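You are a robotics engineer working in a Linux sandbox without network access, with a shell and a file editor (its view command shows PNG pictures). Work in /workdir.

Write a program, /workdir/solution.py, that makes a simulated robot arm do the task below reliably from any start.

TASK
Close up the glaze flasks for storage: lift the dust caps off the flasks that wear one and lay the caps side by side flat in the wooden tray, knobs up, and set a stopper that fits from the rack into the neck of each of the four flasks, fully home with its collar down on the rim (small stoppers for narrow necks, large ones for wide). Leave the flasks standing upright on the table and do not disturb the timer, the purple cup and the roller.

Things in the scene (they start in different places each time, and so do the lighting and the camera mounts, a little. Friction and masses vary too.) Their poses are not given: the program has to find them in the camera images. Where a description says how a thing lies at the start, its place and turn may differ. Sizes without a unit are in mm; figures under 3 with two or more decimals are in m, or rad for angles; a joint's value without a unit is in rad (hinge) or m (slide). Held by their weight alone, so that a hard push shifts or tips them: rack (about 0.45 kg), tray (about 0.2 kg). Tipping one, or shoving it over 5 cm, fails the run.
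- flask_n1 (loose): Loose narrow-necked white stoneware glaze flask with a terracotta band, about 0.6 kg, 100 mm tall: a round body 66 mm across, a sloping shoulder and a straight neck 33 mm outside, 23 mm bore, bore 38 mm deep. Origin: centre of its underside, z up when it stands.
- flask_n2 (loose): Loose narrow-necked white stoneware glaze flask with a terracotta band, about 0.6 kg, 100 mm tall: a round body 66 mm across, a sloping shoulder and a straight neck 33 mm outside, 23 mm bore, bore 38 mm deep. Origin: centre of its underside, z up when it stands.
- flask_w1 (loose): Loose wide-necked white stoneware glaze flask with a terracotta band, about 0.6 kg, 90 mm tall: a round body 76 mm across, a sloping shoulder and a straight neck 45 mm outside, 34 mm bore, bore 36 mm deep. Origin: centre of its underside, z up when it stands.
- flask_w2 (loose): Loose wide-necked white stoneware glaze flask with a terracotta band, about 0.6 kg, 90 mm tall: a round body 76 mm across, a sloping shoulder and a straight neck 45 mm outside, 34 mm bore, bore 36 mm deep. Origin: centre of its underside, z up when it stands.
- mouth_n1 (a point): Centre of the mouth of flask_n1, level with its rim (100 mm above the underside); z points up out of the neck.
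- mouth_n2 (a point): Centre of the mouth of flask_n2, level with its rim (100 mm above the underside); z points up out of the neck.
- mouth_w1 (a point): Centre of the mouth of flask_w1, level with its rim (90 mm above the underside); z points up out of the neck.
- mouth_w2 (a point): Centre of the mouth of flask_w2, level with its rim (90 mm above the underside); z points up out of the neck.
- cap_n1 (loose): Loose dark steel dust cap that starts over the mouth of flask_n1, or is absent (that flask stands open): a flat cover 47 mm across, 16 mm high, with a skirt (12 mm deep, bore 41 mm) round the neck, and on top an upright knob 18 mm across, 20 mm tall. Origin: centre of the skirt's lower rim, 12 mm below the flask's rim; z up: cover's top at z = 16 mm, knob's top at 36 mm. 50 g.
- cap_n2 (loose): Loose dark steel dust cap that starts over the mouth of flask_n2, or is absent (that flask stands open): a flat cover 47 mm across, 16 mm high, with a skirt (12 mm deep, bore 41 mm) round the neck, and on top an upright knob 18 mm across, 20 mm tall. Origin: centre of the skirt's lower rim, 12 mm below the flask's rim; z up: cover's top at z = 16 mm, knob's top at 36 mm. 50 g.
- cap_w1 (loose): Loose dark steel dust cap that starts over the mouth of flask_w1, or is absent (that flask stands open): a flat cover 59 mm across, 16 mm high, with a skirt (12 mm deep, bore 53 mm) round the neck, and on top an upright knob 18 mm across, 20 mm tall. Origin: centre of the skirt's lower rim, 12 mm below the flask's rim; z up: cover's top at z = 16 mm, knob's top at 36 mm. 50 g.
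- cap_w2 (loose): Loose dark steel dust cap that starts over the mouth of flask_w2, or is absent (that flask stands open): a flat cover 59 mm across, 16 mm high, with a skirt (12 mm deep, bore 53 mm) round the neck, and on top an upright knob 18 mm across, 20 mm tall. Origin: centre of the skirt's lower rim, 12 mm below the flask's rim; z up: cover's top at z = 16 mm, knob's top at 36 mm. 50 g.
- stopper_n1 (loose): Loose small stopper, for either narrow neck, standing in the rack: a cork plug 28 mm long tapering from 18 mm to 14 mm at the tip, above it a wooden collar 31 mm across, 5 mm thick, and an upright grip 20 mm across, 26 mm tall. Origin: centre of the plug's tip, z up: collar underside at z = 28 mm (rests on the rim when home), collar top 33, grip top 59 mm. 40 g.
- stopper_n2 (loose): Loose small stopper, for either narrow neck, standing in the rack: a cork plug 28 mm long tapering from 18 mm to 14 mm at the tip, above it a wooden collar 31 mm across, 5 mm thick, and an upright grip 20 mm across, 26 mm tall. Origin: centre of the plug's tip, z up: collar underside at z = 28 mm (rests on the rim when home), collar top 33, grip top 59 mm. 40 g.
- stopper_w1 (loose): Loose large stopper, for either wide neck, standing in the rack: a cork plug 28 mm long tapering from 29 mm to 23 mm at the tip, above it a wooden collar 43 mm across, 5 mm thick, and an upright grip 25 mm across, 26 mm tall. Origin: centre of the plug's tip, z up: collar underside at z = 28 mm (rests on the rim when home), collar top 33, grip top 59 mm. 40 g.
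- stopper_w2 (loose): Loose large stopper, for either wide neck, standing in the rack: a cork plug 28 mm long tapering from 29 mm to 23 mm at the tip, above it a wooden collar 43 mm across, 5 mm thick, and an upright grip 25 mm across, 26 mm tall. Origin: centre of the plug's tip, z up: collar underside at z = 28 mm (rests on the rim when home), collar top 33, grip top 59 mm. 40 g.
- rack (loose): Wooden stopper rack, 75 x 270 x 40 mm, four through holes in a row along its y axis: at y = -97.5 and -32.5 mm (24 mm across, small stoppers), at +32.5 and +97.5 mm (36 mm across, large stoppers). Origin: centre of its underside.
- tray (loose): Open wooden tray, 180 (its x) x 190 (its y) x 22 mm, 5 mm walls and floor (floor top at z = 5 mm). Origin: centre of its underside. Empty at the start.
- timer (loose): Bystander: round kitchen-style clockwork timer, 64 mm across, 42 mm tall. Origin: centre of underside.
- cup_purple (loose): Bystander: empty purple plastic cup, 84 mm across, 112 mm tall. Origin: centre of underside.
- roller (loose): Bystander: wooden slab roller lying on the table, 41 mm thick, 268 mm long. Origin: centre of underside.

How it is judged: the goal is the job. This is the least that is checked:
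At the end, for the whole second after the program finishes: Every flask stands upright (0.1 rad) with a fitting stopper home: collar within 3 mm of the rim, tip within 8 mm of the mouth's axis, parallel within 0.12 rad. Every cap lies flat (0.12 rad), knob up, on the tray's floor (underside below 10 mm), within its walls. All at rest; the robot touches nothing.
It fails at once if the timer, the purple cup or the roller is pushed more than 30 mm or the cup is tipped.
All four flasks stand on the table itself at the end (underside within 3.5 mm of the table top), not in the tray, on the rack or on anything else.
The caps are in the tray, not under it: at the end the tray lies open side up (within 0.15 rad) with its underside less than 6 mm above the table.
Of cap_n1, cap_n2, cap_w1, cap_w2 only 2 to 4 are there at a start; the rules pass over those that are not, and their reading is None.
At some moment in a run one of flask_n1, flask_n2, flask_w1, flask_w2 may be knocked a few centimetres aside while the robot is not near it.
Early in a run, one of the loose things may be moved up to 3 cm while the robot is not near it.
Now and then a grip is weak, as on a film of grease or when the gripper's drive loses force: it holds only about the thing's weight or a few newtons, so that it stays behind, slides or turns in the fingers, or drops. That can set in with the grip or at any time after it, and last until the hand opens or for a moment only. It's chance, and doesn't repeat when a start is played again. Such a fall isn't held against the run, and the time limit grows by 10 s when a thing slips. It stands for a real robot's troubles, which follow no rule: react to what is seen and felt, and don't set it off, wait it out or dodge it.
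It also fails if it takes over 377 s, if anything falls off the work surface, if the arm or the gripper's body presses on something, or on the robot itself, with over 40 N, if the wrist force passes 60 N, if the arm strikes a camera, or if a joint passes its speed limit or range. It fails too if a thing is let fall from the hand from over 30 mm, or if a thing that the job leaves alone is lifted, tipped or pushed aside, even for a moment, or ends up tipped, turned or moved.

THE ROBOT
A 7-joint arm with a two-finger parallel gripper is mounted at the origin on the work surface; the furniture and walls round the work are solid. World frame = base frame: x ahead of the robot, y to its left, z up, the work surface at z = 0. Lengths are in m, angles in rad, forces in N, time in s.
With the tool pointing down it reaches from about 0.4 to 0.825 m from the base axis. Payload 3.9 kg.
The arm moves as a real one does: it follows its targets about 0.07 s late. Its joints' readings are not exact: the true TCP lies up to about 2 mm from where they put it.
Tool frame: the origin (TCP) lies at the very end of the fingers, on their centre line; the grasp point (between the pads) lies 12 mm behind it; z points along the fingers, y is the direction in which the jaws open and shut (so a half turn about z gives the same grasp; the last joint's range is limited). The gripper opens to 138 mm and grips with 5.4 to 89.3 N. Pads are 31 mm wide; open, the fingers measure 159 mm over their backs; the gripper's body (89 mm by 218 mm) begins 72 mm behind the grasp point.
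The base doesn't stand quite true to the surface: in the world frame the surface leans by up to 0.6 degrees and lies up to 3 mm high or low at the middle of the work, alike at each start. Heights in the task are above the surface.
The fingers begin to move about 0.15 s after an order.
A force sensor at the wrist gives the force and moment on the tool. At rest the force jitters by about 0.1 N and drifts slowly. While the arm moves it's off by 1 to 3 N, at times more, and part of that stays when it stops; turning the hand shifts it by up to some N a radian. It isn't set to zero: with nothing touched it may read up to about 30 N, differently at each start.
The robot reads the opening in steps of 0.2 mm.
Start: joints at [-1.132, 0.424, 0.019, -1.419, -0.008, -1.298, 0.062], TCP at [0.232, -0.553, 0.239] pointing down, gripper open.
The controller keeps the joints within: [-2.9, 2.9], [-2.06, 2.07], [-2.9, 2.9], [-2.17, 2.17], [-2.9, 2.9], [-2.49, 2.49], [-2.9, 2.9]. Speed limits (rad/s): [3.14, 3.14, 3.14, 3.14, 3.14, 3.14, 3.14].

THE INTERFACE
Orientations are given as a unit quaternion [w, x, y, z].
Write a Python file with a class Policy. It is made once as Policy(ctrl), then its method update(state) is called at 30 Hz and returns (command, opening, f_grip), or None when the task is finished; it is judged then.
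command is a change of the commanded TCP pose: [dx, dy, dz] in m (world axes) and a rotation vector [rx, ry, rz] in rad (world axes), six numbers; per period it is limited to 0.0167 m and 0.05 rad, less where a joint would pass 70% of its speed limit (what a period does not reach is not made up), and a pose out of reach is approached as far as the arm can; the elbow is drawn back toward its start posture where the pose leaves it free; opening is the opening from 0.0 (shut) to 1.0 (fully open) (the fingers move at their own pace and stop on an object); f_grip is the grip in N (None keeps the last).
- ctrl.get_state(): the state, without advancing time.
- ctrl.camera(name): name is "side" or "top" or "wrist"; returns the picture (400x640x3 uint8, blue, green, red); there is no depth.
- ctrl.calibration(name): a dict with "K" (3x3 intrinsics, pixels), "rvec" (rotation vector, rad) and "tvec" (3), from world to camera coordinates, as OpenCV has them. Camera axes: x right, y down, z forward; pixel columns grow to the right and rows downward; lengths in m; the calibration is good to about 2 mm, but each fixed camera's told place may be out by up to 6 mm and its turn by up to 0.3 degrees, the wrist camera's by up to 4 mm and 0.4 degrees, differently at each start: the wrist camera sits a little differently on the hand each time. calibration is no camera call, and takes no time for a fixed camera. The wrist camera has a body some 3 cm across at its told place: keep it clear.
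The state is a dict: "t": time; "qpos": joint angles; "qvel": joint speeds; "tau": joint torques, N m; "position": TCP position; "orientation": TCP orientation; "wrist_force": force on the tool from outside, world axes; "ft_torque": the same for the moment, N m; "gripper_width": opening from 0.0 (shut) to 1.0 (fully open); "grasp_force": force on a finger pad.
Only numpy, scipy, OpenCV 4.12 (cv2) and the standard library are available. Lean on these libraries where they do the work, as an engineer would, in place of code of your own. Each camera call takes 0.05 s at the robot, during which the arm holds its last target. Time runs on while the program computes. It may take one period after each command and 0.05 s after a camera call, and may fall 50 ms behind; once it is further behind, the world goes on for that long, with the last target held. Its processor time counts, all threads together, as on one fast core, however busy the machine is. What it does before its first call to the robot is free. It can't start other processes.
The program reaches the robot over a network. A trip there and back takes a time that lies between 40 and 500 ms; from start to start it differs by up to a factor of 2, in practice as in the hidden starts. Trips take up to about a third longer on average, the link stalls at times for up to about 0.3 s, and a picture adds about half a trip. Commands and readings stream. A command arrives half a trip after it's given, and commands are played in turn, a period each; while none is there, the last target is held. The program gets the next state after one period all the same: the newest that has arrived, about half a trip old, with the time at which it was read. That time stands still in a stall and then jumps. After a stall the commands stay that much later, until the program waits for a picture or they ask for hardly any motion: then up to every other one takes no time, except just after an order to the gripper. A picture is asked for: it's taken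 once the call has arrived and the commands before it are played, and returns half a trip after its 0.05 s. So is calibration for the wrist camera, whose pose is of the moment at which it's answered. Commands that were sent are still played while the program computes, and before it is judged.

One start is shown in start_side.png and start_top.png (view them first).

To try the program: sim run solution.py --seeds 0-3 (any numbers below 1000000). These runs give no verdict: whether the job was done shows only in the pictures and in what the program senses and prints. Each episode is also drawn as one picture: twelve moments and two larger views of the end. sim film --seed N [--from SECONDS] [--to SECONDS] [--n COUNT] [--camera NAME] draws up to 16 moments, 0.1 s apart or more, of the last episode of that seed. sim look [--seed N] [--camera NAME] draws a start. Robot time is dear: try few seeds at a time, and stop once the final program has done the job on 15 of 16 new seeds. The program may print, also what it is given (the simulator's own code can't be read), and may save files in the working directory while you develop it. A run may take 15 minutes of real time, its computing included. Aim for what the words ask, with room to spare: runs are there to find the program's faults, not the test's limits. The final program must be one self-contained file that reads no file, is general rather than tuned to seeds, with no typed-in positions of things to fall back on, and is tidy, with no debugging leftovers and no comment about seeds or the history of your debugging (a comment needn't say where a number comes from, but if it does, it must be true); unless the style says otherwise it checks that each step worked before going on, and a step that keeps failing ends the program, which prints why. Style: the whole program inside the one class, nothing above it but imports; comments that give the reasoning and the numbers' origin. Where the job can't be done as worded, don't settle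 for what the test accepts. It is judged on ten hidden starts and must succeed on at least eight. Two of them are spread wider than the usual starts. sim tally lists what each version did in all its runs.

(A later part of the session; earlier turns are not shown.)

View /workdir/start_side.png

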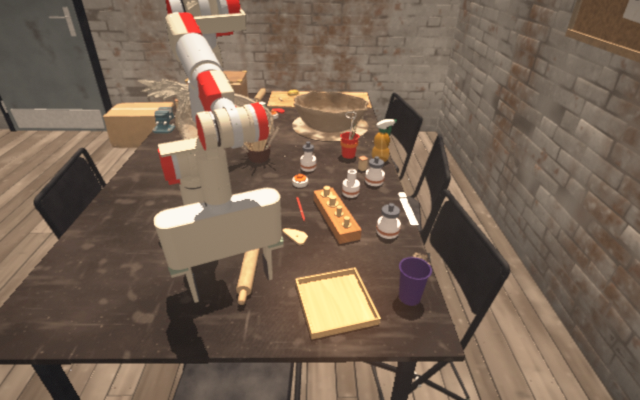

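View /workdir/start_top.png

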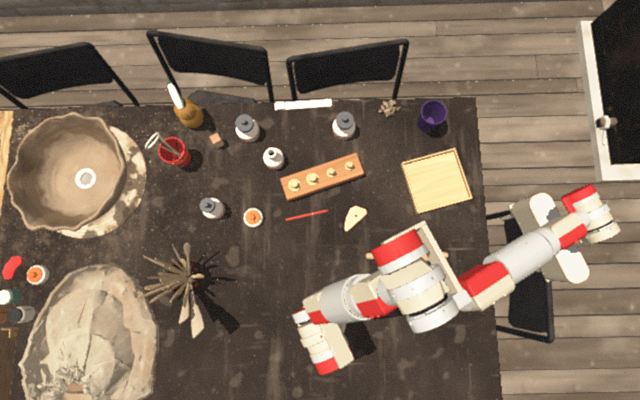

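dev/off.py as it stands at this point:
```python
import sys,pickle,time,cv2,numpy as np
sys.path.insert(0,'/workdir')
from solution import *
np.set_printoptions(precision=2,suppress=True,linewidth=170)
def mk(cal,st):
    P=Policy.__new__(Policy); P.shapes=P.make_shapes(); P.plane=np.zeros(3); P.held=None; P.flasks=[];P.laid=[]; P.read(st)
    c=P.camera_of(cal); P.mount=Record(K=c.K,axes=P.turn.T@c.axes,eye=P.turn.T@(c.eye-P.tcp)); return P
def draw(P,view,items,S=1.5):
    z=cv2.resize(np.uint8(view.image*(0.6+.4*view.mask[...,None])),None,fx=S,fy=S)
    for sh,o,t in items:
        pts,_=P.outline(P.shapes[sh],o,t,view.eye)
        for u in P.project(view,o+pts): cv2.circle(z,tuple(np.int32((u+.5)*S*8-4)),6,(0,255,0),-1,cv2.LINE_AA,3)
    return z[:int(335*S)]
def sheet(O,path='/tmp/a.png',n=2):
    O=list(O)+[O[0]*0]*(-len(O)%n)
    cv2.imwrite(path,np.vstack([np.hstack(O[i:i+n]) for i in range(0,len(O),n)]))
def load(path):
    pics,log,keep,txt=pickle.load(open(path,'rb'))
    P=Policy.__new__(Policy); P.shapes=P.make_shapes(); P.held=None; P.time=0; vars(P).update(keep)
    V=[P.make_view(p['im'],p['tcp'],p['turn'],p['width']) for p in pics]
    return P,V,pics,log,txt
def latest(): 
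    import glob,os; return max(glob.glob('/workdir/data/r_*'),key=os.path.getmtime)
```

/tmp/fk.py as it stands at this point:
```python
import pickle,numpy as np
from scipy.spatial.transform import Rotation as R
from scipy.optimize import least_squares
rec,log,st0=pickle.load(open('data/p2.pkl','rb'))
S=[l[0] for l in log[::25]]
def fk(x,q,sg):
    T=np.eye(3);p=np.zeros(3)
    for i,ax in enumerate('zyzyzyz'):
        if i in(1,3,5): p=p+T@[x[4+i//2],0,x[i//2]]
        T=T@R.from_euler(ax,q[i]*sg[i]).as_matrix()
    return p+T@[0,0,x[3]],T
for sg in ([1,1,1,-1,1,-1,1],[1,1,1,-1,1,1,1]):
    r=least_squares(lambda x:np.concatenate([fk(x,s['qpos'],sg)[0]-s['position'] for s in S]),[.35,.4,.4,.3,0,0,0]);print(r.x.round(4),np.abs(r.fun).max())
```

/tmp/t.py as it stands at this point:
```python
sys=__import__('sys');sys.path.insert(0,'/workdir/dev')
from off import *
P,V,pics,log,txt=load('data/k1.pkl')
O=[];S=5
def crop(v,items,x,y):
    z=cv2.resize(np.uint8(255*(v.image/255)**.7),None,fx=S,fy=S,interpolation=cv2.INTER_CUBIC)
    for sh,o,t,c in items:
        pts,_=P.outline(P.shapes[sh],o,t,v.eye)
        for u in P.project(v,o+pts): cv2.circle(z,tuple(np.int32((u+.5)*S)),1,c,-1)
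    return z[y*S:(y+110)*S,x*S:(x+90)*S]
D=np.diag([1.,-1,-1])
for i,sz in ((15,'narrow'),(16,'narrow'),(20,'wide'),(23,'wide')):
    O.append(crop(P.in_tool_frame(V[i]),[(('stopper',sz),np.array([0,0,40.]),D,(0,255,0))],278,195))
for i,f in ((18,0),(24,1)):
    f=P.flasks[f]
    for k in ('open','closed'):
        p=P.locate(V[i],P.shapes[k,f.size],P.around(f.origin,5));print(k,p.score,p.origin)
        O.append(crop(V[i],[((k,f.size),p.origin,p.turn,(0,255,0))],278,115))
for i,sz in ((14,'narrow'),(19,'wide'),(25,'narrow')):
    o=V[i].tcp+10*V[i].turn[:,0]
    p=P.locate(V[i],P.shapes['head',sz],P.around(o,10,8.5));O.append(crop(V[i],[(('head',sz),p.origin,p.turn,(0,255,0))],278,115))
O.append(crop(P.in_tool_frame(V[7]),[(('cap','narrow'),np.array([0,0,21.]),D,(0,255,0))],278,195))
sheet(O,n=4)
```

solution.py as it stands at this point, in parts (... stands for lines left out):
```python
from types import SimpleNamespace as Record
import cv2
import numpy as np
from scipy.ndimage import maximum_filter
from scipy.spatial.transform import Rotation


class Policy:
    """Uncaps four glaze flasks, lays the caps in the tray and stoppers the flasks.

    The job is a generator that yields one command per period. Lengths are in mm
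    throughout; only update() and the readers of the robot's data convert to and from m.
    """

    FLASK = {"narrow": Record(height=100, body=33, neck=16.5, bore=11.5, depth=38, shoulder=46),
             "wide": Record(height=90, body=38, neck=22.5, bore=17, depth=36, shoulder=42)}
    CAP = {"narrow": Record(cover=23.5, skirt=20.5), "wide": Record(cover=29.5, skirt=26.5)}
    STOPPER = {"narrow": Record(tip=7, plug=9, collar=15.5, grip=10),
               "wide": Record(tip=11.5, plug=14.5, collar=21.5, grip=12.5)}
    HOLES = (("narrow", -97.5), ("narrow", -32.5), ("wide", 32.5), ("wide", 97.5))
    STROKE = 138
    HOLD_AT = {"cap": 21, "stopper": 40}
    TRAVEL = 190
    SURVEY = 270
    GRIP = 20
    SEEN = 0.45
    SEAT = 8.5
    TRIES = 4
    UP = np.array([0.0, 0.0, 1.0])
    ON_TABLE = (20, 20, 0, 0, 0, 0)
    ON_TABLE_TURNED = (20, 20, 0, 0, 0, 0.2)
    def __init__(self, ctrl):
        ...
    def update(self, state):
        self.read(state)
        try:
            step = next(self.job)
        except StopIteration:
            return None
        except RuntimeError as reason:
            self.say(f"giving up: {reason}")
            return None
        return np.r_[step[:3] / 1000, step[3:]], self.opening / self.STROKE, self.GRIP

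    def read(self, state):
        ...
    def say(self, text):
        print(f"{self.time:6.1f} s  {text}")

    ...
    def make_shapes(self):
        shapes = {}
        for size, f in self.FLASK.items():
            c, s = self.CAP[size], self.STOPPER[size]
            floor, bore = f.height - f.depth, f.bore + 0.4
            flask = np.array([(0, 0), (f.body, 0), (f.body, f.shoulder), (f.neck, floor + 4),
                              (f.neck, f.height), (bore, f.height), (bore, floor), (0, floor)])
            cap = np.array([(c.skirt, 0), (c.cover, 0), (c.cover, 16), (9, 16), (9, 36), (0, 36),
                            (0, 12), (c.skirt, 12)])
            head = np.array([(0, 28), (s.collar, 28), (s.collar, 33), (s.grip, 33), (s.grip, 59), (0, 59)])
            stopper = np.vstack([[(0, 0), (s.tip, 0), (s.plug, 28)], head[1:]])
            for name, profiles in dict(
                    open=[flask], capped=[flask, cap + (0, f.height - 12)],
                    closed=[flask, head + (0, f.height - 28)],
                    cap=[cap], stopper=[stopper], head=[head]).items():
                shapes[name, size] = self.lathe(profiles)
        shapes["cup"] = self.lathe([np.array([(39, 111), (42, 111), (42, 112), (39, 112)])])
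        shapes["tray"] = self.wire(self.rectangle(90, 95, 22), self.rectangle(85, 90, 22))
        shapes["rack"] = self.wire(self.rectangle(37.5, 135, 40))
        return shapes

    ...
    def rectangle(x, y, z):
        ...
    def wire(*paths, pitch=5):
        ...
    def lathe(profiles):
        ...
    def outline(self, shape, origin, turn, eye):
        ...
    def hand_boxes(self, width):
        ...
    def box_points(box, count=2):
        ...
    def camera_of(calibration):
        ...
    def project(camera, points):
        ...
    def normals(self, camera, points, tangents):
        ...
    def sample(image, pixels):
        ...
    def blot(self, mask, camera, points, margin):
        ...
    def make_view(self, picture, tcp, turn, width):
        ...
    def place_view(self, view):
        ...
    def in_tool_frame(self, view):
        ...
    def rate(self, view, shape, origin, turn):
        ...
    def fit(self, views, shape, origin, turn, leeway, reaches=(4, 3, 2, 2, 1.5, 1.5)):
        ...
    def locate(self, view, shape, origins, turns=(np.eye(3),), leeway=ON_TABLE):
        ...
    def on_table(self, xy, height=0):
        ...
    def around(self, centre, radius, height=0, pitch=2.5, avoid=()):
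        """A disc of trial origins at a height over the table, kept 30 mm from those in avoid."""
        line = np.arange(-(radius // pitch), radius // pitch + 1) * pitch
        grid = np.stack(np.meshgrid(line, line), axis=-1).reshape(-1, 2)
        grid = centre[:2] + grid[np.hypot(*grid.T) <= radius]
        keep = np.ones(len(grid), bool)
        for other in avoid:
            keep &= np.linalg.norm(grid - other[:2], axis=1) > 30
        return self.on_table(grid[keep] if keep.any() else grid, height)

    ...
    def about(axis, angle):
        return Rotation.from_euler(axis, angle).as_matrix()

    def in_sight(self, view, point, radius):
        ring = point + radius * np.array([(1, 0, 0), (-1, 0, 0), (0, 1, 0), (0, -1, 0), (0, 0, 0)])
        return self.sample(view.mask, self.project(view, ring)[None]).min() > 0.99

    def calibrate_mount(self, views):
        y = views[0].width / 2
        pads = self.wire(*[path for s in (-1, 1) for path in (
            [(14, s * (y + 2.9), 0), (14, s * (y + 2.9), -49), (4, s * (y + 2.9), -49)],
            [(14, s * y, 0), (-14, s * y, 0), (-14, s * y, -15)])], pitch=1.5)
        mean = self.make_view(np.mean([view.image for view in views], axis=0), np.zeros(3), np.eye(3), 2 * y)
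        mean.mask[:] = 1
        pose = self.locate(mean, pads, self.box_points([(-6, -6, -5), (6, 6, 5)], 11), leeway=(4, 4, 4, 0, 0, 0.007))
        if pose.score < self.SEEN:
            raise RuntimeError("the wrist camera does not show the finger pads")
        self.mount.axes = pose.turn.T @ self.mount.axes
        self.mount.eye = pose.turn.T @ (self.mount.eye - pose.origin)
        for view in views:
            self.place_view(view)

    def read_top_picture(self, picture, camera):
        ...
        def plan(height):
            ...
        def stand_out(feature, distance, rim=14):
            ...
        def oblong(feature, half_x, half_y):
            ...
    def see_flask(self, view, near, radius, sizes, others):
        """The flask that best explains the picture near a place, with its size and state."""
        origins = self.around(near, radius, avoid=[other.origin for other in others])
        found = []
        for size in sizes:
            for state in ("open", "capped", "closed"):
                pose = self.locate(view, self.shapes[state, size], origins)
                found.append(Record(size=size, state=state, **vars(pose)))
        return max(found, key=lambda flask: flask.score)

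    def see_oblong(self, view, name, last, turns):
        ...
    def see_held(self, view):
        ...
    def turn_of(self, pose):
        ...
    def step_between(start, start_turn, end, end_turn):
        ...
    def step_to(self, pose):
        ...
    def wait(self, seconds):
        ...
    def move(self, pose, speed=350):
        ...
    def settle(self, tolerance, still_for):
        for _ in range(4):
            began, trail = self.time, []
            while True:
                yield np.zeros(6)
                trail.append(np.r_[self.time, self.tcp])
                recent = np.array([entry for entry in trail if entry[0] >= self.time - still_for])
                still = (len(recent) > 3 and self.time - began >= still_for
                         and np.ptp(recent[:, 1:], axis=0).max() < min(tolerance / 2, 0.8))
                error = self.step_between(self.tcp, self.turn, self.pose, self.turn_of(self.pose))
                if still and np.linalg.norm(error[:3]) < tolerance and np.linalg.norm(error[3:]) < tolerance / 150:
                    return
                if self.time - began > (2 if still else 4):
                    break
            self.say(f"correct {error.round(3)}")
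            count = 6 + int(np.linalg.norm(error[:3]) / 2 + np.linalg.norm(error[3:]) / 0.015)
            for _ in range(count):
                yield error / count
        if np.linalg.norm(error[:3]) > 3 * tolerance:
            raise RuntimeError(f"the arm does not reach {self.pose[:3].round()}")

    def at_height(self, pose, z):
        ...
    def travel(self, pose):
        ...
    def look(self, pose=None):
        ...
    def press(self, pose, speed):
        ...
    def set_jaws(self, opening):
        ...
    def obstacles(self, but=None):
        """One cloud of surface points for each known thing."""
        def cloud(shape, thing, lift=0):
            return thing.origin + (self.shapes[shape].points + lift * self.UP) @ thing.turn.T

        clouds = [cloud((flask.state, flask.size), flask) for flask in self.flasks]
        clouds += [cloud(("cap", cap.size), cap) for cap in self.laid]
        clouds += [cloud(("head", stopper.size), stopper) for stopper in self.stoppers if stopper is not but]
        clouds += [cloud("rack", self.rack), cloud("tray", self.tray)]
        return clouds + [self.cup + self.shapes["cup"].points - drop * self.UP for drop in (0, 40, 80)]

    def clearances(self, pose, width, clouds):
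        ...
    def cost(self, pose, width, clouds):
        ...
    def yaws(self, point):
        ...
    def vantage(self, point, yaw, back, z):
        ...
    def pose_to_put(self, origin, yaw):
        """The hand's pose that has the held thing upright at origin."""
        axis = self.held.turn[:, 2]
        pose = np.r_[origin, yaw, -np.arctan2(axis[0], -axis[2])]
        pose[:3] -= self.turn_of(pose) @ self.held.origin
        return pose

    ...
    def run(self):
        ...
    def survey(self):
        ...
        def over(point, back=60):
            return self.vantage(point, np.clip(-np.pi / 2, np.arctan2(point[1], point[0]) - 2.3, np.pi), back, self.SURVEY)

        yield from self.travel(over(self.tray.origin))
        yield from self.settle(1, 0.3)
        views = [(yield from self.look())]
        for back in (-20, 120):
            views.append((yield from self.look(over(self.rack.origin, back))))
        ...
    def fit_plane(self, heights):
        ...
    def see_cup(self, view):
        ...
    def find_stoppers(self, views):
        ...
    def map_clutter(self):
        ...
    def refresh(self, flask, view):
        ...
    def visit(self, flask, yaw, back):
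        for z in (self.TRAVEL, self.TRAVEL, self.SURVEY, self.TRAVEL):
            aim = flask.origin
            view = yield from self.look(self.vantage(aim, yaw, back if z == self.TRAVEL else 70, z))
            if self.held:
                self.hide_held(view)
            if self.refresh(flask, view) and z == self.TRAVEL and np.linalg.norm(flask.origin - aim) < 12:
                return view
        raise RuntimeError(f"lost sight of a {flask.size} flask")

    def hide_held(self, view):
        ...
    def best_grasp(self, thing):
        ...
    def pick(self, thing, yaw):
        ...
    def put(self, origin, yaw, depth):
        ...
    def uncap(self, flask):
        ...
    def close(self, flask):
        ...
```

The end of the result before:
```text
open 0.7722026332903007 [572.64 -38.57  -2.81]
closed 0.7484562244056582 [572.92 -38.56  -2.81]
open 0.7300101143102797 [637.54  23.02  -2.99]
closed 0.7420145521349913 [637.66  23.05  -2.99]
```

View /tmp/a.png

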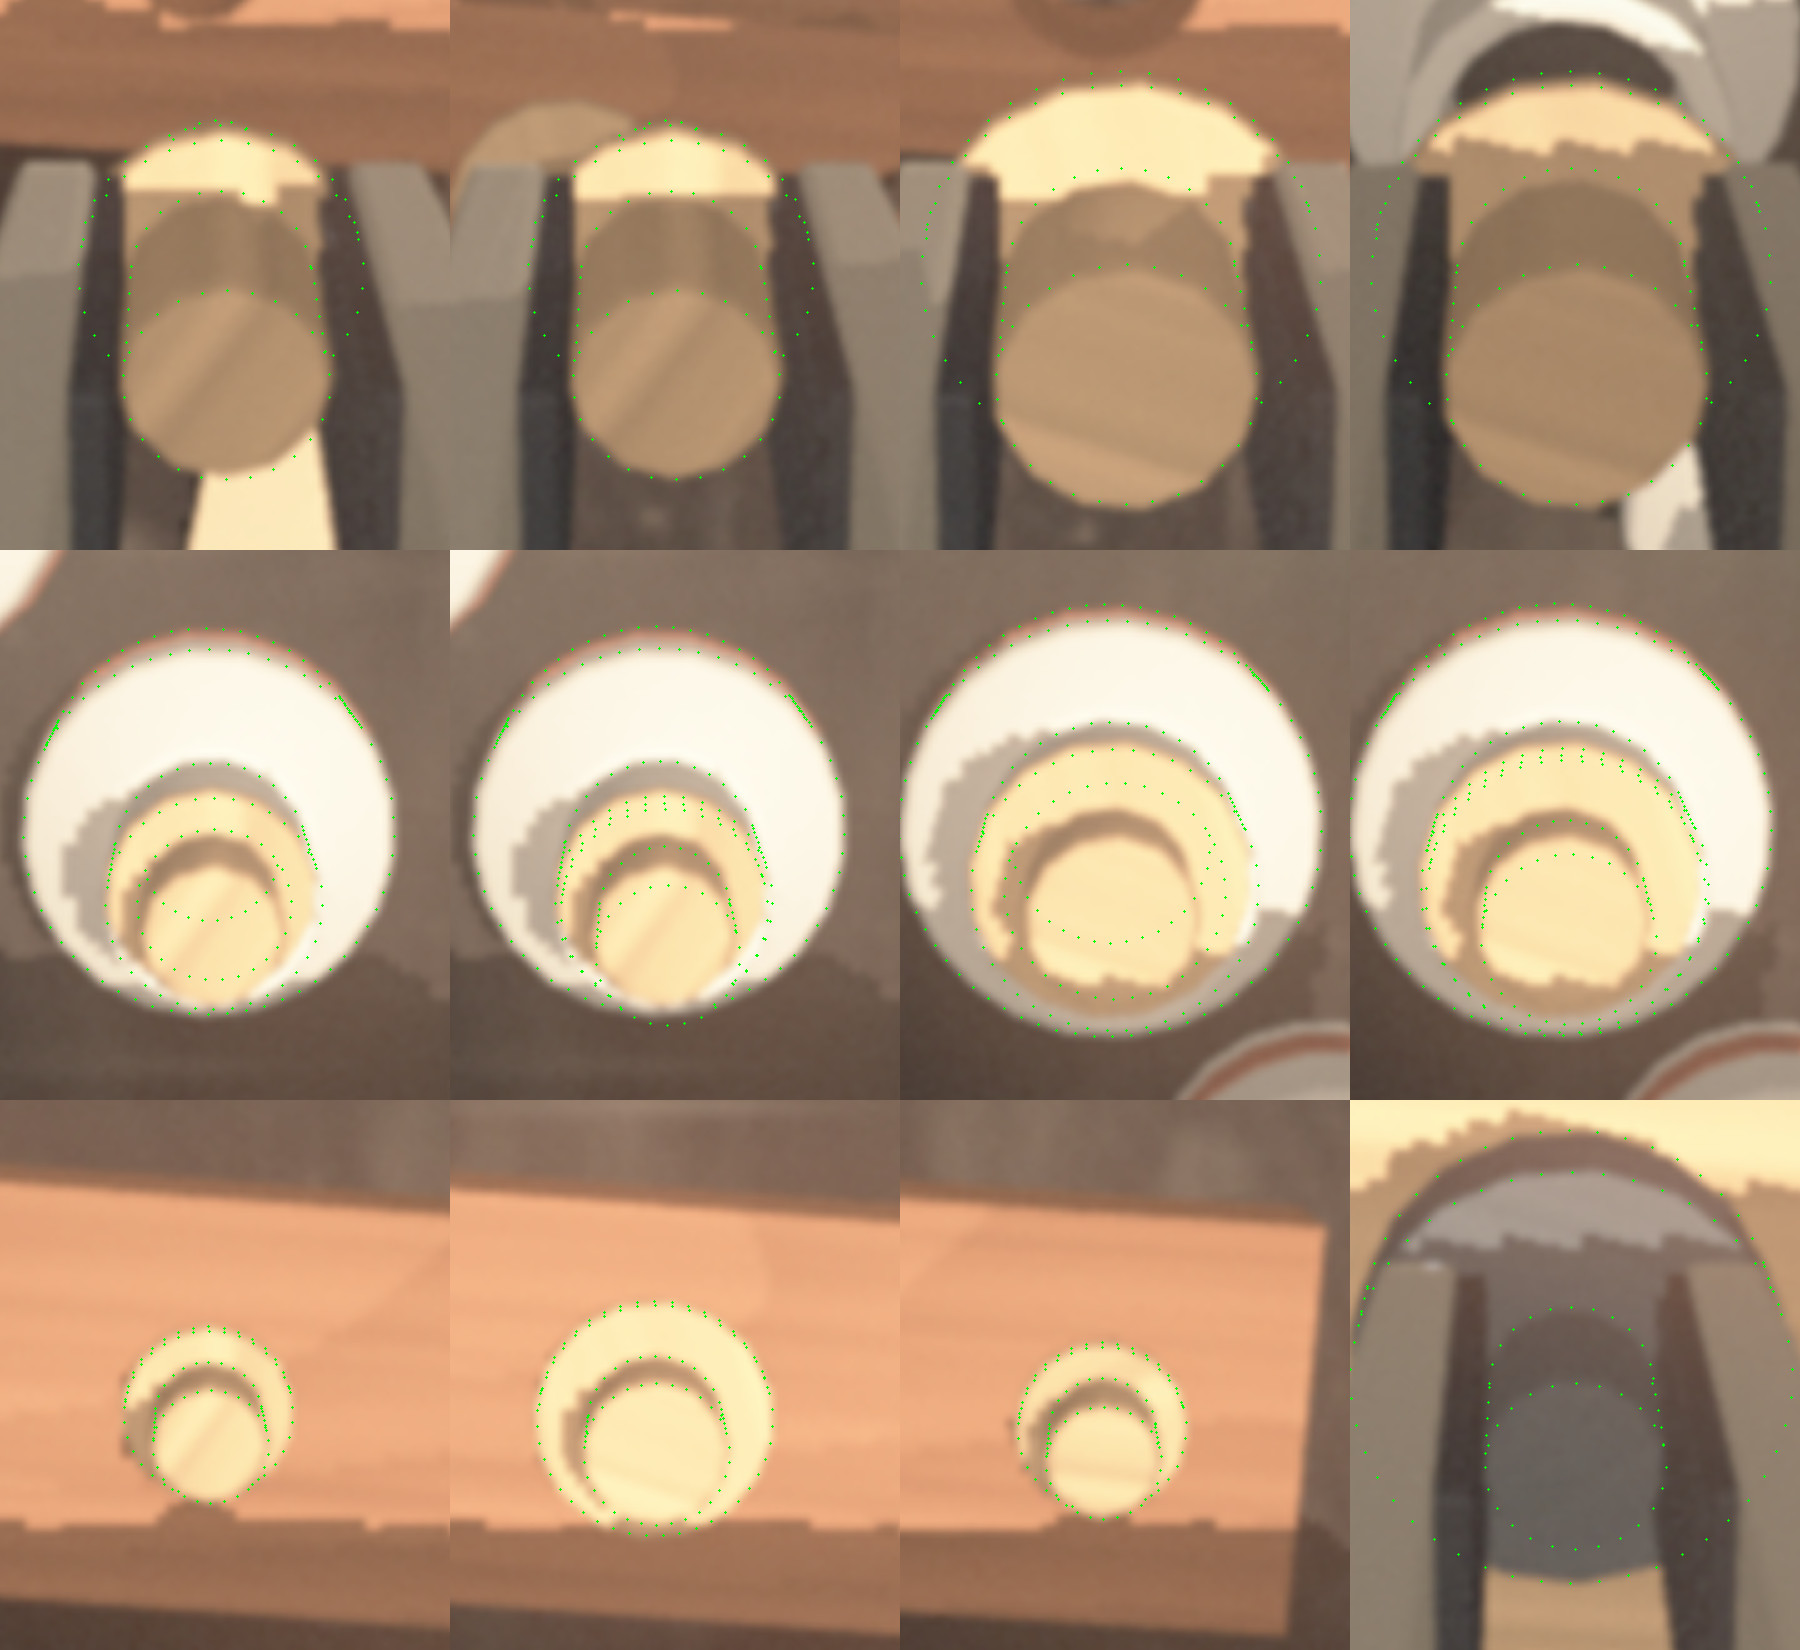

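```bash
cd /workdir; cat > /tmp/fk.py <<'E'
import pickle,numpy as np,itertools
from scipy.spatial.transform import Rotation as R
from scipy.optimize import least_squares
rec,log,st0=pickle.load(open('data/p2.pkl','rb'))
S=[l[0] for l in log[::25]]
Q=np.array([s['qpos'] for s in S]);X=np.array([s['position'] for s in S]);O=R.from_quat([s['orientation'] for s in S],scalar_first=True)
best=[]
for sg in itertools.product((1,-1),repeat=7):
    T=R.identity(len(Q));Ts=[]
    for i,ax in enumerate('zyzyzyz'): T=T*R.from_euler(ax,Q[:,i]*sg[i]);Ts.append(T.as_matrix())
    D=T.inv()*O; e=(D*D.mean().inv()).magnitude().max(); best.append((e,sg,Ts,D.mean().as_rotvec()))
e,sg,Ts,d=min(best,key=lambda b:b[0]);print(e,sg,d)
Ts=[np.tile(np.eye(3),(len(Q),1,1))]+Ts
cols=[(0,2),(1,0),(2,2),(3,0),(4,0),(4,2),(5,0),(6,0),(6,2),(1,1),(3,1),(5,1)]
A=np.stack([Ts[i][:,:,k].ravel() for i,k in cols],1);x=np.linalg.lstsq(A,X.ravel(),rcond=None)[0];print(dict(zip(cols,x.round(4))),abs(A@x-X.ravel()).max())
E
python3 /tmp/fk.py
cat > /tmp/e.py <<'E'
s=open('solution.py').read()
s=s.replace("[(0, 28), (s.collar, 28), (s.collar, 33),","[(0, 32), (s.collar, 33),")
open('solution.py','w').write(s)
E
python3 /tmp/e.py
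cat > /tmp/t.py <<'E'
sys=__import__('sys');sys.path.insert(0,'/workdir/dev')
from off import *
P,V,pics,log,txt=load('data/k1.pkl')
D=np.diag([1.,-1,-1])
for i,k,sz in ((5,'cap','narrow'),(7,'cap','narrow'),(10,'cap','wide'),(12,'cap','wide'),(15,'stopper','narrow'),(16,'stopper','narrow'),(17,'stopper','narrow'),(20,'stopper','wide'),(22,'stopper','wide'),(23,'stopper','wide'),(26,'stopper','narrow'),(27,'stopper','narrow'),(28,'stopper','narrow')):
  for kk in ((k,'head') if k=='stopper' else (k,)):
    v=P.in_tool_frame(V[i]);o=np.array([0,0,P.HOLD_AT[k]],float);sh=P.shapes[kk,sz]
    a=P.fit([v],sh,o,D,(1,.3,1,0,0,0))
    b=P.locate(v,sh,o+np.array([(x, 0, z) for x in range(-10, 11, 2) for z in range(-6, 24, 2)], float),[D],(5,.3,5,0,0,0))
    c=P.fit([v],sh,b.origin,D,(5,.3,5,0,.2,0))
    print(i,kk,sz,round(P.rate(v,sh,o,D),2),a.origin,round(a.score,2),b.origin,round(b.score,2),c.origin,c.turn[0,2].round(3),round(c.score,2))
for i,sz in ((14,'narrow'),(19,'wide'),(25,'narrow')):
    o=V[i].tcp+10*V[i].turn[:,0]
    p=P.locate(V[i],P.shapes['head',sz],P.around(o,10,8.5))
    q=P.fit([V[i],V[1],V[2]],P.shapes['head',sz],p.origin,p.turn,(20,20,20,0,0,0));print(p.origin,p.score,q.origin-P.on_table(q.origin),q.score)
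a=np.linspace(0,6.28,24);ring=lambda r,z:np.c_[r*np.cos(a),r*np.sin(a),z+0*a]
for i,v in enumerate(V):
  for f in P.flasks:
    F=P.FLASK[f.size]
    if P.in_sight(v,f.origin+[0,0,90],30) and (f is not P.flasks[1] or i>20):
      t=[np.log(P.sample(v.image,P.project(v,f.origin+r)[None])[0]+10) for r in (ring(F.bore+2,F.height+2),ring(F.body-5,F.shoulder+5))]
      print(i,f.size,np.array([np.median(x[:,2]-x[:,0]) for x in t]),np.array([np.median(x[:,1]) for x in t]),end=' | ')
  print()
E
python3 /tmp/t.py
```

```text
8.737096981584442e-16 (1, 1, 1, -1, 1, -1, 1) [ 2.28790423e-17 -0.00000000e+00  3.14159265e+00]
{(0, 2): np.float64(0.2339), (1, 0): np.float64(-0.0), (2, 2): np.float64(0.5019), (3, 0): np.float64(-0.0), (4, 0): np.float64(-0.0), (4, 2): np.float64(0.4061), (5, 0): np.float64(-0.0), (6, 0): np.float64(-0.0), (6, 2): np.float64(0.3428), (1, 1): np.float64(0.0656), (3, 1): np.float64(-0.057), (5, 1): np.float64(-0.0414)} 4.996003610813204e-16
5 cap narrow 0.49 [-0.09 -0.06 21.26] 0.5 [-0.36 -0.05 22.07] 0.51 [-0.36 -0.11 21.63] 0.01 0.53
7 cap narrow 0.58 [-0.06 -0.14 21.18] 0.58 [-0.29 -0.15 21.77] 0.58 [-0.15 -0.19 21.41] -0.0 0.58
10 cap wide 0.46 [ 0.88 -0.17 21.19] 0.65 [ 0.84 -0.18 21.4 ] 0.65 [ 0.85 -0.22 21.11] 0.003 0.65
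12 cap wide 0.57 [ 1.08 -0.26 20.79] 0.79 [ 1.23 -0.25 20.26] 0.79 [ 1.27 -0.32 20.36] -0.003 0.79
15 stopper narrow 0.56 [ 0.04 -0.03 40.34] 0.55 [-1.96 -0.06 44.35] 0.57 [-2.58 -0.05 44.57] 0.009 0.56
15 head narrow 0.53 [ 0.15 -0.04 40.25] 0.51 [-1.48 -0.07 43.34] 0.54 [ 1.13 -0.1  42.64] -0.038 0.49
16 stopper narrow 0.62 [ 0.07 -0.07 40.32] 0.59 [-1.64  0.01 43.62] 0.63 [-2.16 -0.   43.94] 0.007 0.62
16 head narrow 0.6 [ 0.21 -0.03 40.2 ] 0.58 [-0.96 -0.05 42.28] 0.61 [ 1.15 -0.08 42.06] -0.034 0.56
17 stopper narrow 0.59 [-0.07 -0.02 40.42] 0.59 [-1.55  0.02 43.73] 0.62 [-2.16  0.02 44.5 ] 0.005 0.6
17 head narrow 0.55 [ 0.18  0.07 40.32] 0.56 [ 6.67 -0.19 65.47] 0.45 [ 5.57 -0.32 66.91] 0.009 0.45
20 stopper wide 0.58 [-0.17 -0.02 39.68] 0.63 [ 0.02 -0.01 39.21] 0.62 [ 0.55 -0.1  40.35] -0.021 0.63
20 head wide 0.53 [-0.16 -0.07 39.66] 0.58 [-0.55 -0.03 40.3 ] 0.62 [ 0.75 -0.12 40.5 ] -0.026 0.56
22 stopper wide 0.54 [-0.11 -0.09 39.81] 0.55 [ 0.04 -0.15 39.44] 0.54 [ 0.64 -0.24 40.77] -0.025 0.57
22 head wide 0.48 [-0.22 -0.08 39.87] 0.51 [-2.04 -0.05 43.21] 0.56 [ 0.69 -0.15 41.26] -0.03 0.5
23 stopper wide 0.57 [-0.15 -0.06 39.69] 0.59 [ 0.   -0.05 39.35] 0.59 [ 0.38 -0.1  40.51] -0.018 0.6
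23 head wide 0.52 [-0.3  -0.04 39.84] 0.56 [-1.52 -0.08 42.17] 0.59 [ 0.59 -0.13 40.78] -0.025 0.53
26 stopper narrow 0.53 [-0.44 -0.05 40.07] 0.6 [-1.78  0.04 42.55] 0.64 [-2.71  0.04 43.96] 0.004 0.64
26 head narrow 0.5 [-0.38 -0.01 40.02] 0.57 [-2.41 -0.   43.89] 0.61 [-0.53  0.01 43.08] -0.026 0.58
27 stopper narrow 0.47 [-0.74 -0.08 40.2 ] 0.46 [-2.65  0.01 44.4 ] 0.5 [-2.18 -0.03 44.77] -0.011 0.48
27 head narrow 0.39 [-0.88 -0.02 40.23] 0.42 [-2.91  0.01 44.93] 0.48 [-3.23  0.01 44.92] 0.006 0.47
28 stopper narrow 0.44 [-0.62  0.   40.17] 0.51 [-2.32  0.   43.81] 0.52 [-1.87  0.01 43.92] -0.009 0.51
28 head narrow 0.4 [-0.66 -0.02 40.16] 0.49 [-2.66  0.02 44.43] 0.51 [-3.06  0.02 44.4 ] 0.007 0.51
[456.84 -88.1    5.88] 0.7386277782502364 [ 0.    0.   14.27] 0.6416597084358008
[462.07 -22.17   5.75] 0.8015934114177877 [ 0.    0.   12.25] 0.7277195430246725
[ 450.21 -153.38    6.01] 0.7601973020389462 [ 0.    0.   21.85] 0.42233519589112145

1 narrow [0.   0.05] [5.58 5.57] | 
2 narrow [0.05 0.17] [5.56 5.5 ] | 2 narrow [0.12 0.12] [4.9  5.08] | 
3 narrow [0.14 0.13] [5.32 5.46] | 3 wide [0.17 0.16] [4.83 5.42] | 
4 narrow [0.28 0.21] [5.09 5.45] | 4 narrow [0.14 0.14] [4.82 5.47] | 
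5 narrow [0.27 0.21] [5.04 5.43] | 



9 wide [0.15 0.13] [5.24 5.44] | 
10 wide [0.14 0.13] [5.28 5.45] | 





16 narrow [0.06 0.15] [5.57 5.51] | 
17 narrow [0.28 0.18] [5.12 5.49] | 17 narrow [0.12 0.16] [5.52 5.5 ] | 
18 narrow [0.47 0.16] [5.43 5.51] | 18 narrow [0.12 0.16] [5.51 5.51] | 

20 narrow [0.48 0.19] [5.41 5.49] | 
21 wide [0.09 0.15] [5.56 5.51] | 21 narrow [0.17 0.18] [5.45 5.48] | 
22 wide [0.06 0.14] [5.57 5.52] | 
23 narrow [0.12 0.21] [5.54 5.46] | 
24 wide [0.48 0.18] [5.45 5.49] | 24 narrow [0.08 0.13] [5.56 5.53] | 


27 wide [0.49 0.22] [5.44 5.47] | 27 narrow [0.07 0.18] [5.57 5.49] |
```

```bash
cd /workdir; cat > solution.py <<'E'
from types import SimpleNamespace as Record

import cv2
import numpy as np
from scipy.ndimage import maximum_filter
from scipy.spatial.transform import Rotation


class Policy:
    """Uncaps four glaze flasks, lays the caps in the tray and stoppers the flasks.

    The top camera says roughly where things are. All that the hand acts on is measured by
    the wrist camera just beforehand, by matching the things' known outlines to the edges
    in the picture: edges survive the arm's hard shadows, colour thresholds do not.

    The job is a generator that yields one command per period. Lengths are in mm. A thing's
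    pose is an `origin` and a `turn` (rotation matrix). The hand's pose is (x, y, z, yaw,
    pitch): the jaws always move horizontally, and at pitch 0 the fingers point down.
    """

    # Radii and heights from the task. The shoulder's height was measured in wrist pictures.
    FLASK = {"narrow": Record(height=100, body=33, neck=16.5, bore=11.5, depth=38, shoulder=46),
             "wide": Record(height=90, body=38, neck=22.5, bore=17, depth=36, shoulder=42)}
    CAP = {"narrow": Record(cover=23.5, skirt=20.5), "wide": Record(cover=29.5, skirt=26.5)}
    STOPPER = {"narrow": Record(tip=7, plug=9, collar=15.5, grip=10),
               "wide": Record(tip=11.5, plug=14.5, collar=21.5, grip=12.5)}
    HOLES = (("narrow", -97.5), ("narrow", -32.5), ("wide", 32.5), ("wide", 97.5))
    # Along a thing's axis: the span of its knob or grip, how far it reaches below the rim of
    # a flask (both from the task), and where the fingertips go, 5 to 8 mm over cover or collar.
    KIND = {"cap": Record(handle=(16, 36), sink=12, hold_at=21),
            "stopper": Record(handle=(33, 59), sink=28, hold_at=41)}
    SEAT = 8.5  # height of a stopper's tip in the rack, as triangulated by the wrist camera
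    # Places for caps in the tray's frame: the widest keep 14 mm from a wall, 23 mm from each other.
    SLOTS = ((-41, -44), (-41, 44), (41, -44), (41, 44))

    STROKE = 138  # full opening of the jaws
    JAWS = 44  # opening round a knob or grip: about 10 mm spare on each side
    GRIP = 20  # N: ample for 50 g, yet a jammed thing slides before the wrist is overloaded
    TRAVEL = 195  # a stopper that has slid to the fingertips (59) still clears a closed flask (131)
    SURVEY = 270  # from here the wrist camera takes in the whole tray or rack
    MAX_LEAN = 1.1  # rad between fingers and stopper; beyond, the hand's body dips to the rim's level
    TRIES = 6

    # Match scores (see rate): things in plain view give 0.65 to 0.95, bare clutter up to 0.35.
    SEEN, SURE = 0.45, 0.6
    # Leeway of a fit: how far x, y, z (mm) and the turns about them (rad) may be off; 0 is fixed.
    SLIDING = (20, 20, 0, 0, 0, 0)
    UP = np.array([0.0, 0.0, 1.0])

    def __init__(self, ctrl):
        self.ctrl = ctrl
        self.shapes = self.make_shapes()
        self.plane = np.zeros(3)  # the table's height is plane @ (1, x, y)
        self.opening = self.STROKE
        self.flasks, self.stoppers, self.laid = [], [], []  # stoppers in the rack, caps in the tray
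        self.held = None  # the thing in the hand, with its pose in the tool frame
        self.last_held_at = None
        self.read(ctrl.get_state())
        self.job = self.run()

    def update(self, state):
        self.read(state)
        try:
            step = next(self.job)
        except StopIteration:
            return None
        except RuntimeError as reason:
            self.say(f"giving up: {reason}")
            return None
        return np.r_[step[:3] / 1000, step[3:]], self.opening / self.STROKE, self.GRIP

    def read(self, state):
        self.time = state["t"]
        self.tcp = 1000 * np.asarray(state["position"])
        self.turn = Rotation.from_quat(state["orientation"], scalar_first=True).as_matrix()
        self.force = np.asarray(state["wrist_force"])
        self.width = self.STROKE * state["gripper_width"]
        if self.holding():
            self.last_held_at = self.tcp

    def holding(self):
        """The jaws keep pressing, so they shut on losing a thing; the thinnest handle is 18 mm."""
        return self.held is not None and self.width > 8

    def say(self, text):
        print(f"{self.time:6.1f} s  {text}")

    # ------------------------------------------------------------------ the job

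    def run(self):
        yield from self.survey()
        for flask in self.flasks:
            if flask.state == "capped":
                yield from self.uncap(flask)
        # Wide flasks first: stoppered, they stay 10 mm lower under the hand at the rack.
        for flask in sorted(self.flasks, key=lambda flask: flask.size != "wide"):
            yield from self.close(flask)
        yield from self.inspect()
        self.say(f"done: {len(self.laid)} caps lie in the tray and all four flasks are stoppered")

    def survey(self):
        """Calibrates the wrist camera, finds everything and measures the table's plane."""
        camera = self.camera_of(self.ctrl.calibration("wrist"))
        self.read(self.ctrl.get_state())
        self.mount = Record(K=camera.K, axes=self.turn.T @ camera.axes,
                            eye=self.turn.T @ (camera.eye - self.tcp))
        self.pose = self.home = np.r_[self.tcp, np.arctan2(self.turn[1, 0], self.turn[0, 0]), 0]
        self.top = self.camera_of(self.ctrl.calibration("top"))
        self.first_picture = self.ctrl.camera("top")
        spots = self.read_top_picture()

        yield from self.travel(self.overview(self.tray.origin))
        yield from self.settle(1, 0.3)  # the commanded pose starts a few mm off the measured one
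        views = [(yield from self.look())]
        for back in (-20, 120):
            views.append((yield from self.look(self.overview(self.rack.origin, back))))
        self.calibrate_mount(views)
        self.tray = self.see_oblong(views[:1], "tray", self.tray, measure_height=True)
        self.rack = self.see_oblong(views[1:], "rack", self.rack, measure_height=True)
        if not (self.tray and self.rack):
            raise RuntimeError("cannot find the tray and the rack")
        # Long straight edges give the height to about 0.7 mm, a flask to about 1.5 mm.
        heights = [(self.tray.origin, 0.7), (self.rack.origin, 0.7)]
        self.fit_plane(heights)
        self.see_cup(views[0])
        self.see_stoppers(views[1:], self.HOLES)

        for spot in spots:
            sizes = [size for size in self.FLASK if sum(f.size == size for f in self.flasks) < 2]
            if not sizes or any(np.linalg.norm(spot - f.origin) < 25 for f in self.flasks):
                continue
            seeing = [view for view in views if self.in_sight(view, spot + 75 * self.UP, 40)]
            if not seeing:
                views.append((yield from self.look(self.overview(spot))))
            view = min(seeing or views[-1:], key=lambda view: np.linalg.norm(view.eye - spot))
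            flask = self.see_flask(view, spot, 45, sizes, self.flasks)
            if self.SEEN < flask.score < 0.7 and seeing:  # doubtful from aslant: look from above
                views.append((yield from self.look(self.overview(flask.origin))))
                flask = self.see_flask(views[-1], spot, 45, sizes, self.flasks)
            if flask.score > self.SURE:
                self.flasks.append(flask)
                shape = self.shapes[flask.state, flask.size]
                seeing = [v for v in views if self.rate(v, shape, flask.origin, flask.turn) > self.SEEN]
                pose = self.fit(seeing, shape, flask.origin, flask.turn, (20, 20, 20, 0, 0, 0))
                heights.append((pose.origin, 1.5))
        if len(self.flasks) < 4:
            raise RuntimeError(f"found only {len(self.flasks)} of the four flasks")
        self.fit_plane(heights)
        self.map_clutter()
        self.say("flasks: " + ", ".join(f"{f.size} {f.state}" for f in self.flasks))

    def uncap(self, flask):
        cap = Record(kind="cap", size=flask.size, turn=np.eye(3), origin=self.seat_on(flask, "cap"))
        self.opening = 70  # wide enough to see the whole cover between the fingers
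        view = yield from self.visit(flask, self.plan_grasp(cap)[3], 10)
        if flask.state != "capped":
            return
        # The cap has 4 mm of play on the neck, so it is measured apart from the flask.
        origins = self.around(flask.origin, 6, self.FLASK[flask.size].height - self.KIND["cap"].sink)
        cap.origin = self.locate(view, self.shapes["cap", cap.size], origins).origin
        flask.state = "open"
        yield from self.deliver(cap, self.lay_in_tray)

    def close(self, flask):
        stopper = yield from self.choose_stopper(flask)
        yield from self.deliver(stopper, lambda: self.set_in_neck(flask))

    def choose_stopper(self, flask):
        """Takes the nearest fitting stopper off the rack's list, freshly measured."""
        self.opening = self.JAWS
        for again in (False, True):
            if again:  # not where it was: the rack has been moved
                view = yield from self.look(self.overview(self.rack.origin))
                self.rack = self.see_oblong([view], "rack", self.rack) or self.rack
                self.see_stoppers([view], [(s.size, s.hole) for s in self.stoppers])
            fitting = [s for s in self.stoppers if s.size == flask.size]
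            if not fitting:
                raise RuntimeError(f"no {flask.size} stopper is left in the rack")
            stopper = min(fitting, key=lambda s: np.linalg.norm(s.origin - flask.origin))
            view = yield from self.look(self.vantage(stopper.origin, self.plan_grasp(stopper)[3], 10))
            self.glance(view)
            pose = self.locate(view, self.shapes["head", stopper.size],
                               self.around(stopper.origin, 8, self.SEAT))
            if pose.score > self.SURE or again:
                break
        self.stoppers = [s for s in self.stoppers if s is not stopper]
        stopper.origin = self.last_held_at = pose.origin
        return stopper if pose.score > self.SEEN else (yield from self.find_again(stopper))

    def deliver(self, thing, put_away):
        """Gets a thing to its place, finding it again whenever it does not arrive."""
        for _ in range(self.TRIES):
            if (yield from self.pick(thing)):
                if self.by_rim(thing) or abs(self.lean()) > self.MAX_LEAN:
                    yield from self.relay()
                elif (yield from put_away()):
                    self.say(f"a {thing.size} {thing.kind} is in its place")
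                    return
            self.say(f"the {thing.size} {thing.kind} is not yet in its place: looking for it")
            thing = yield from self.find_again(thing)
        raise RuntimeError(f"a {thing.size} {thing.kind} was not placed in {self.TRIES} tries")

    def pick(self, thing):
        """Grasps and lifts a thing; True if it hangs securely in the hand."""
        grasp = self.plan_grasp(thing)
        self.opening = self.jaws_for(thing)
        self.last_held_at = thing.origin
        yield from self.approach(self.raised(grasp, 35))
        yield from self.settle(1.5, 0.25)
        if (yield from self.press(grasp, 50, 6)):
            self.say("the fingers met something on the way down")
            return False
        yield from self.settle(1, 0.15)
        yield from self.set_jaws(0)
        turn = self.turn_of(grasp)
        self.held = Record(kind=thing.kind, size=thing.size, turn=turn.T @ thing.turn,
                           origin=turn.T @ (thing.origin - grasp[:3]))
        if grasp[4] == 0 and thing.turn[2, 2] > 0.98:  # the pads set a slight tilt straight
            self.held.turn = turn.T
        gripped = self.held.origin
        yield from self.rise()
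        view = yield from self.look()
        if not self.holding():
            return False
        if not self.by_rim(thing):
            self.see_held(view)
        if self.held.origin[2] - gripped[2] > 5 and grasp[4] == 0 and abs(self.lean()) < 0.2:
            self.say("the grip is slipping: putting the thing back to take it anew")
            yield from self.put(thing.origin, grasp[3], self.KIND[thing.kind].sink)
            return False
        return True

    def lay_in_tray(self):
        """Lays the held cap in a free place; True if it is then seen lying there."""
        size = self.held.size
        target, yaw = self.plan_slot()
        view = self.without_held((yield from self.look(self.vantage(target, yaw, 0))))
        tray = self.see_oblong([view], "tray", self.tray)
        if not tray:
            view = self.without_held((yield from self.look(self.overview(self.tray.origin, 90))))
            tray = self.see_oblong([view], "tray", self.tray)
        if not tray:
            raise RuntimeError("lost sight of the tray")
        for cap in self.laid:  # if the tray was moved, the caps went with it
            cap.origin = tray.origin + tray.turn @ self.tray.turn.T @ (cap.origin - self.tray.origin)
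        self.tray = tray
        self.see_cup(view)
        self.glance(view)
        target, yaw = self.plan_slot()
        if not (yield from self.put(target, yaw, 0)):
            return False
        self.opening = 70
        view = yield from self.look(self.vantage(target, yaw, 0))
        pose = self.locate(view, self.shapes["cap", size], self.around(target, 8, 5))
        if pose.score > 0.55:
            self.laid.append(Record(size=size, **vars(pose)))
        return pose.score > 0.55

    def set_in_neck(self, flask):
        """Sets the held stopper into a flask; True if it is then seen to be home."""
        clouds = self.obstacles()
        target = self.seat_on(flask, "stopper")
        yaw = min(self.yaws(target), key=lambda y: self.cost(self.pose_to_put(target, y), self.JAWS, clouds))
        # An upright stopper leaves the far half of the flask in view; a leaning one may hide it.
        yield from self.visit(flask, yaw, 10 if abs(self.lean()) < 0.2 else 70)
        if self.holding():
            yield from self.put(self.seat_on(flask, "stopper"), yaw, self.KIND["stopper"].sink)
        self.held, self.opening = None, self.JAWS
        view = yield from self.visit(flask, yaw, 10)
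        if not self.is_home(flask, view):
            flask.state = "open"
        return flask.state == "closed"

    def is_home(self, flask, view):
        """A stopper at the right height within the 2.5 mm of play that the bore leaves it."""
        height = self.FLASK[flask.size].height - self.KIND["stopper"].sink
        head = self.locate(view, self.shapes["head", flask.size], self.around(flask.origin, 10, height))
        return (flask.state == "closed" and head.score > self.SEEN
                and np.linalg.norm((head.origin - flask.origin)[:2]) < 4.5)

    def put(self, origin, yaw, depth):
        """Sets the held thing down upright at origin, the last `depth` mm into or over something.

        False if it was lost on the way. Readings arrive up to 0.6 s after the command that
        caused them, so each leg ends at most a few mm past the first point of possible contact.
        """
        yield from self.approach(self.raised(self.pose_to_put(origin, yaw), depth + 12))
        self.see_held((yield from self.look()))
        ahead, left = np.array([np.cos(yaw), np.sin(yaw), 0]), np.array([-np.sin(yaw), np.cos(yaw), 0])
        for shift in (0 * ahead, 4 * ahead, -4 * ahead, 4 * left, -4 * left):
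            if not self.holding():
                return False
            pose = self.pose_to_put(origin + shift, yaw)
            yield from self.move(self.raised(pose, depth + 7))
            yield from self.settle(0.8, 0.3)
            if depth == 0 or not (yield from self.press(self.raised(pose, depth - 5), 15, 4)):
                break
            self.say("landed on the rim: trying a little aside")
            yield from self.move(self.raised(pose, depth + 12))
            self.see_held((yield from self.look()))
        else:
            raise RuntimeError(f"the {self.held.kind} does not go in")
        touched = depth > 0 and (yield from self.press(self.raised(pose, 3), 30, 5))
        if not touched:
            yield from self.press(self.raised(pose, -4), 8, 3)
        yield from self.release(self.JAWS)
        return True

    def relay(self):
        """Lays down, in the open, a thing that is held too far over to be put in its place.

        A cap is turned as far toward upright as the hand can; from 35 degrees it tips onto
        its skirt by itself. A stopper is laid across the arm, where the hand tilts best.
        """
        held, lean = self.held, self.lean()
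        wanted = 0.6 if held.kind == "cap" else np.pi / 2
        pitch = np.clip(np.sign(lean) * wanted - lean, -0.87, 0.87)
        turn = self.turn_of(np.r_[0, 0, 0, 0, pitch])
        points = held.origin + self.shapes[held.kind, held.size].points @ held.turn.T
        height = max(-(points @ turn[2]).min(), 15.5 * abs(np.sin(pitch)) + 4)
        clouds = self.obstacles()
        everything = np.vstack(clouds)[:, :2]
        options = []
        for radius in range(460, 700, 40):
            for azimuth in np.radians(np.arange(-45, 46, 4)):
                spot = self.on_table(radius * np.array([np.cos(azimuth), np.sin(azimuth)]), height)
                room = np.linalg.norm(everything - spot[:2], axis=1).min()
                if room > 40 and self.support(spot[None], held.kind)[0] == 0:
                    cost = (2000 * self.cluttered(self.around(spot, 55, pitch=8)) + 5 * max(80 - room, 0)
                            + 0.1 * np.linalg.norm(spot - self.tcp))
                    options += [(cost, np.r_[spot, azimuth + side * np.pi / 2, pitch]) for side in (-1, 1)]
        if not options:
            raise RuntimeError("no free place on the table to turn a fallen thing")
        _, pose = min(sorted(options, key=lambda option: option[0])[:60], key=lambda option: (
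            option[0] + self.cost(option[1], self.width + 20, clouds)
            + self.cost(np.r_[option[1][:4], np.sign(lean) * 0.8], self.JAWS, clouds)))
        yield from self.approach(self.raised(pose, 15))
        yield from self.settle(1.5, 0.2)
        yield from self.press(self.raised(pose, -1), 12, 3)
        yield from self.release(self.width + 20)

    def find_again(self, thing):
        """Finds a thing that stayed behind or fell, however it lies."""
        self.held = None
        yield from self.rise()
        self.opening = self.STROKE  # the camera then sees past the fingers
        for _ in range(2):
            found = yield from self.search_at(thing, self.last_held_at, 100)
            if found:
                return found
            # From its start pose the arm hides and shades what it did in the first top picture.
            yield from self.travel(self.home)
            yield from self.settle(4, 0.2)
            for spot in self.changed_spots(thing.kind, self.ctrl.camera("top")):
                found = yield from self.search_at(thing, spot, 50)
                if found:
                    return found
        raise RuntimeError(f"cannot find the fallen {thing.size} {thing.kind}")

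    def search_at(self, thing, spot, radius):
        """Looks for a loose thing round a spot, and confirms it from a second place."""
        shape = self.shapes[thing.kind, thing.size]
        yaw = min(self.yaws(spot), key=lambda y: abs(y - self.pose[3]))
        views = []
        for aside in (0, 70, -70):
            shift = aside * np.array([-np.sin(yaw), np.cos(yaw), 0])
            view = self.without_known((yield from self.look(self.vantage(spot + shift, yaw, 50))))
            pose = self.see_loose(view, thing, spot, radius)
            if pose.score < self.SEEN:
                if not views:
                    return None
                continue
            for earlier in views:
                both = self.fit([earlier, view], shape, pose.origin, pose.turn, (10, 10, 10, 0.2, 0.2, 0.2))
                if both.score > 0.55 and self.has_colour(view, thing, both):
                    if both.turn[2, 2] > 0.98:  # upright: the tilt that was fitted is noise
                        both = self.fit([earlier, view], shape, both.origin, np.eye(3), (10, 10, 10, 0, 0, 0))
                    self.say(f"found it, tilted by {np.degrees(np.arccos(both.turn[2, 2])):.0f} degrees")
                    return Record(kind=thing.kind, size=thing.size, **vars(both))
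            views.append(view)
            spot, radius = pose.origin + 20 * pose.turn[:, 2], 30
        return None

    def inspect(self):
        """Looks over the finished flasks once more, since one may have been knocked."""
        view = None
        for flask in sorted(self.flasks, key=lambda flask: np.linalg.norm(flask.origin - self.tcp)):
            if not (view and self.in_sight(view, flask.origin + 90 * self.UP, 45)
                    and self.refresh(flask, view) and flask.state == "closed"):
                yaw = min(self.yaws(flask.origin), key=lambda y: abs(y - self.pose[3]))
                view = yield from self.visit(flask, yaw, 40)
            if flask.state != "closed":
                self.last_held_at = flask.origin
                stopper = yield from self.find_again(Record(kind="stopper", size=flask.size))
                yield from self.deliver(stopper, lambda: self.set_in_neck(flask))
                view = None

    def visit(self, flask, yaw, back):
        """Measures a flask from above, following it if it has been knocked aside."""
        for z in (self.TRAVEL, self.TRAVEL, self.SURVEY, self.TRAVEL, self.TRAVEL):
            aim = flask.origin
            view = yield from self.look(self.vantage(aim, yaw, back if z == self.TRAVEL else 90, z))
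            if (self.refresh(flask, self.without_held(view)) and z == self.TRAVEL
                    and np.linalg.norm(flask.origin - aim) < 15):
                return view
        raise RuntimeError(f"lost sight of a {flask.size} flask")

    # ----------------------------------------------------------------- planning

    def seat_on(self, flask, kind):
        return flask.origin + (self.FLASK[flask.size].height - self.KIND[kind].sink) * self.UP

    def support(self, points, kind):
        """Height over the table at which a thing comes to rest at each of the points."""
        heights = np.zeros(len(points))
        for oblong, half, top in ((self.tray, (88, 93), 5), (self.rack, (37.5, 135), 40)):
            heights[np.all(np.abs((points - oblong.origin) @ oblong.turn)[:, :2] < half, axis=1)] = top
        for _, y in self.HOLES if kind == "stopper" else ():
            hole = self.rack.origin + y * self.rack.turn[:, 1]
            heights[np.linalg.norm((points - hole)[:, :2], axis=1) < 7] = self.SEAT
        for flask in self.flasks:
            near = np.linalg.norm((points - flask.origin)[:, :2], axis=1) < self.FLASK[flask.size].neck + 5
            heights[near] = self.FLASK[flask.size].height - self.KIND[kind].sink
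        return heights

    def obstacles(self, but=None):
        """One cloud of surface points for each known thing."""
        def cloud(shape, thing):
            return thing.origin + self.shapes[shape].points[::2] @ thing.turn.T

        cup = self.cup + self.shapes["cup"].points[::3]
        return ([cloud((flask.state, flask.size), flask) for flask in self.flasks]
                + [cloud(("cap", cap.size), cap) for cap in self.laid]
                + [cloud(("head", s.size), s) for s in self.stoppers if s is not but]
                + [cloud("rack", self.rack), cloud("tray", self.tray)]
                + [cup - drop * self.UP for drop in (0, 40, 80)])

    @staticmethod
    def hand_boxes(width):
        """(low corner, high corner) in the tool frame of both fingers and the body, from the task."""
        inner, outer = width / 2, width / 2 + 11
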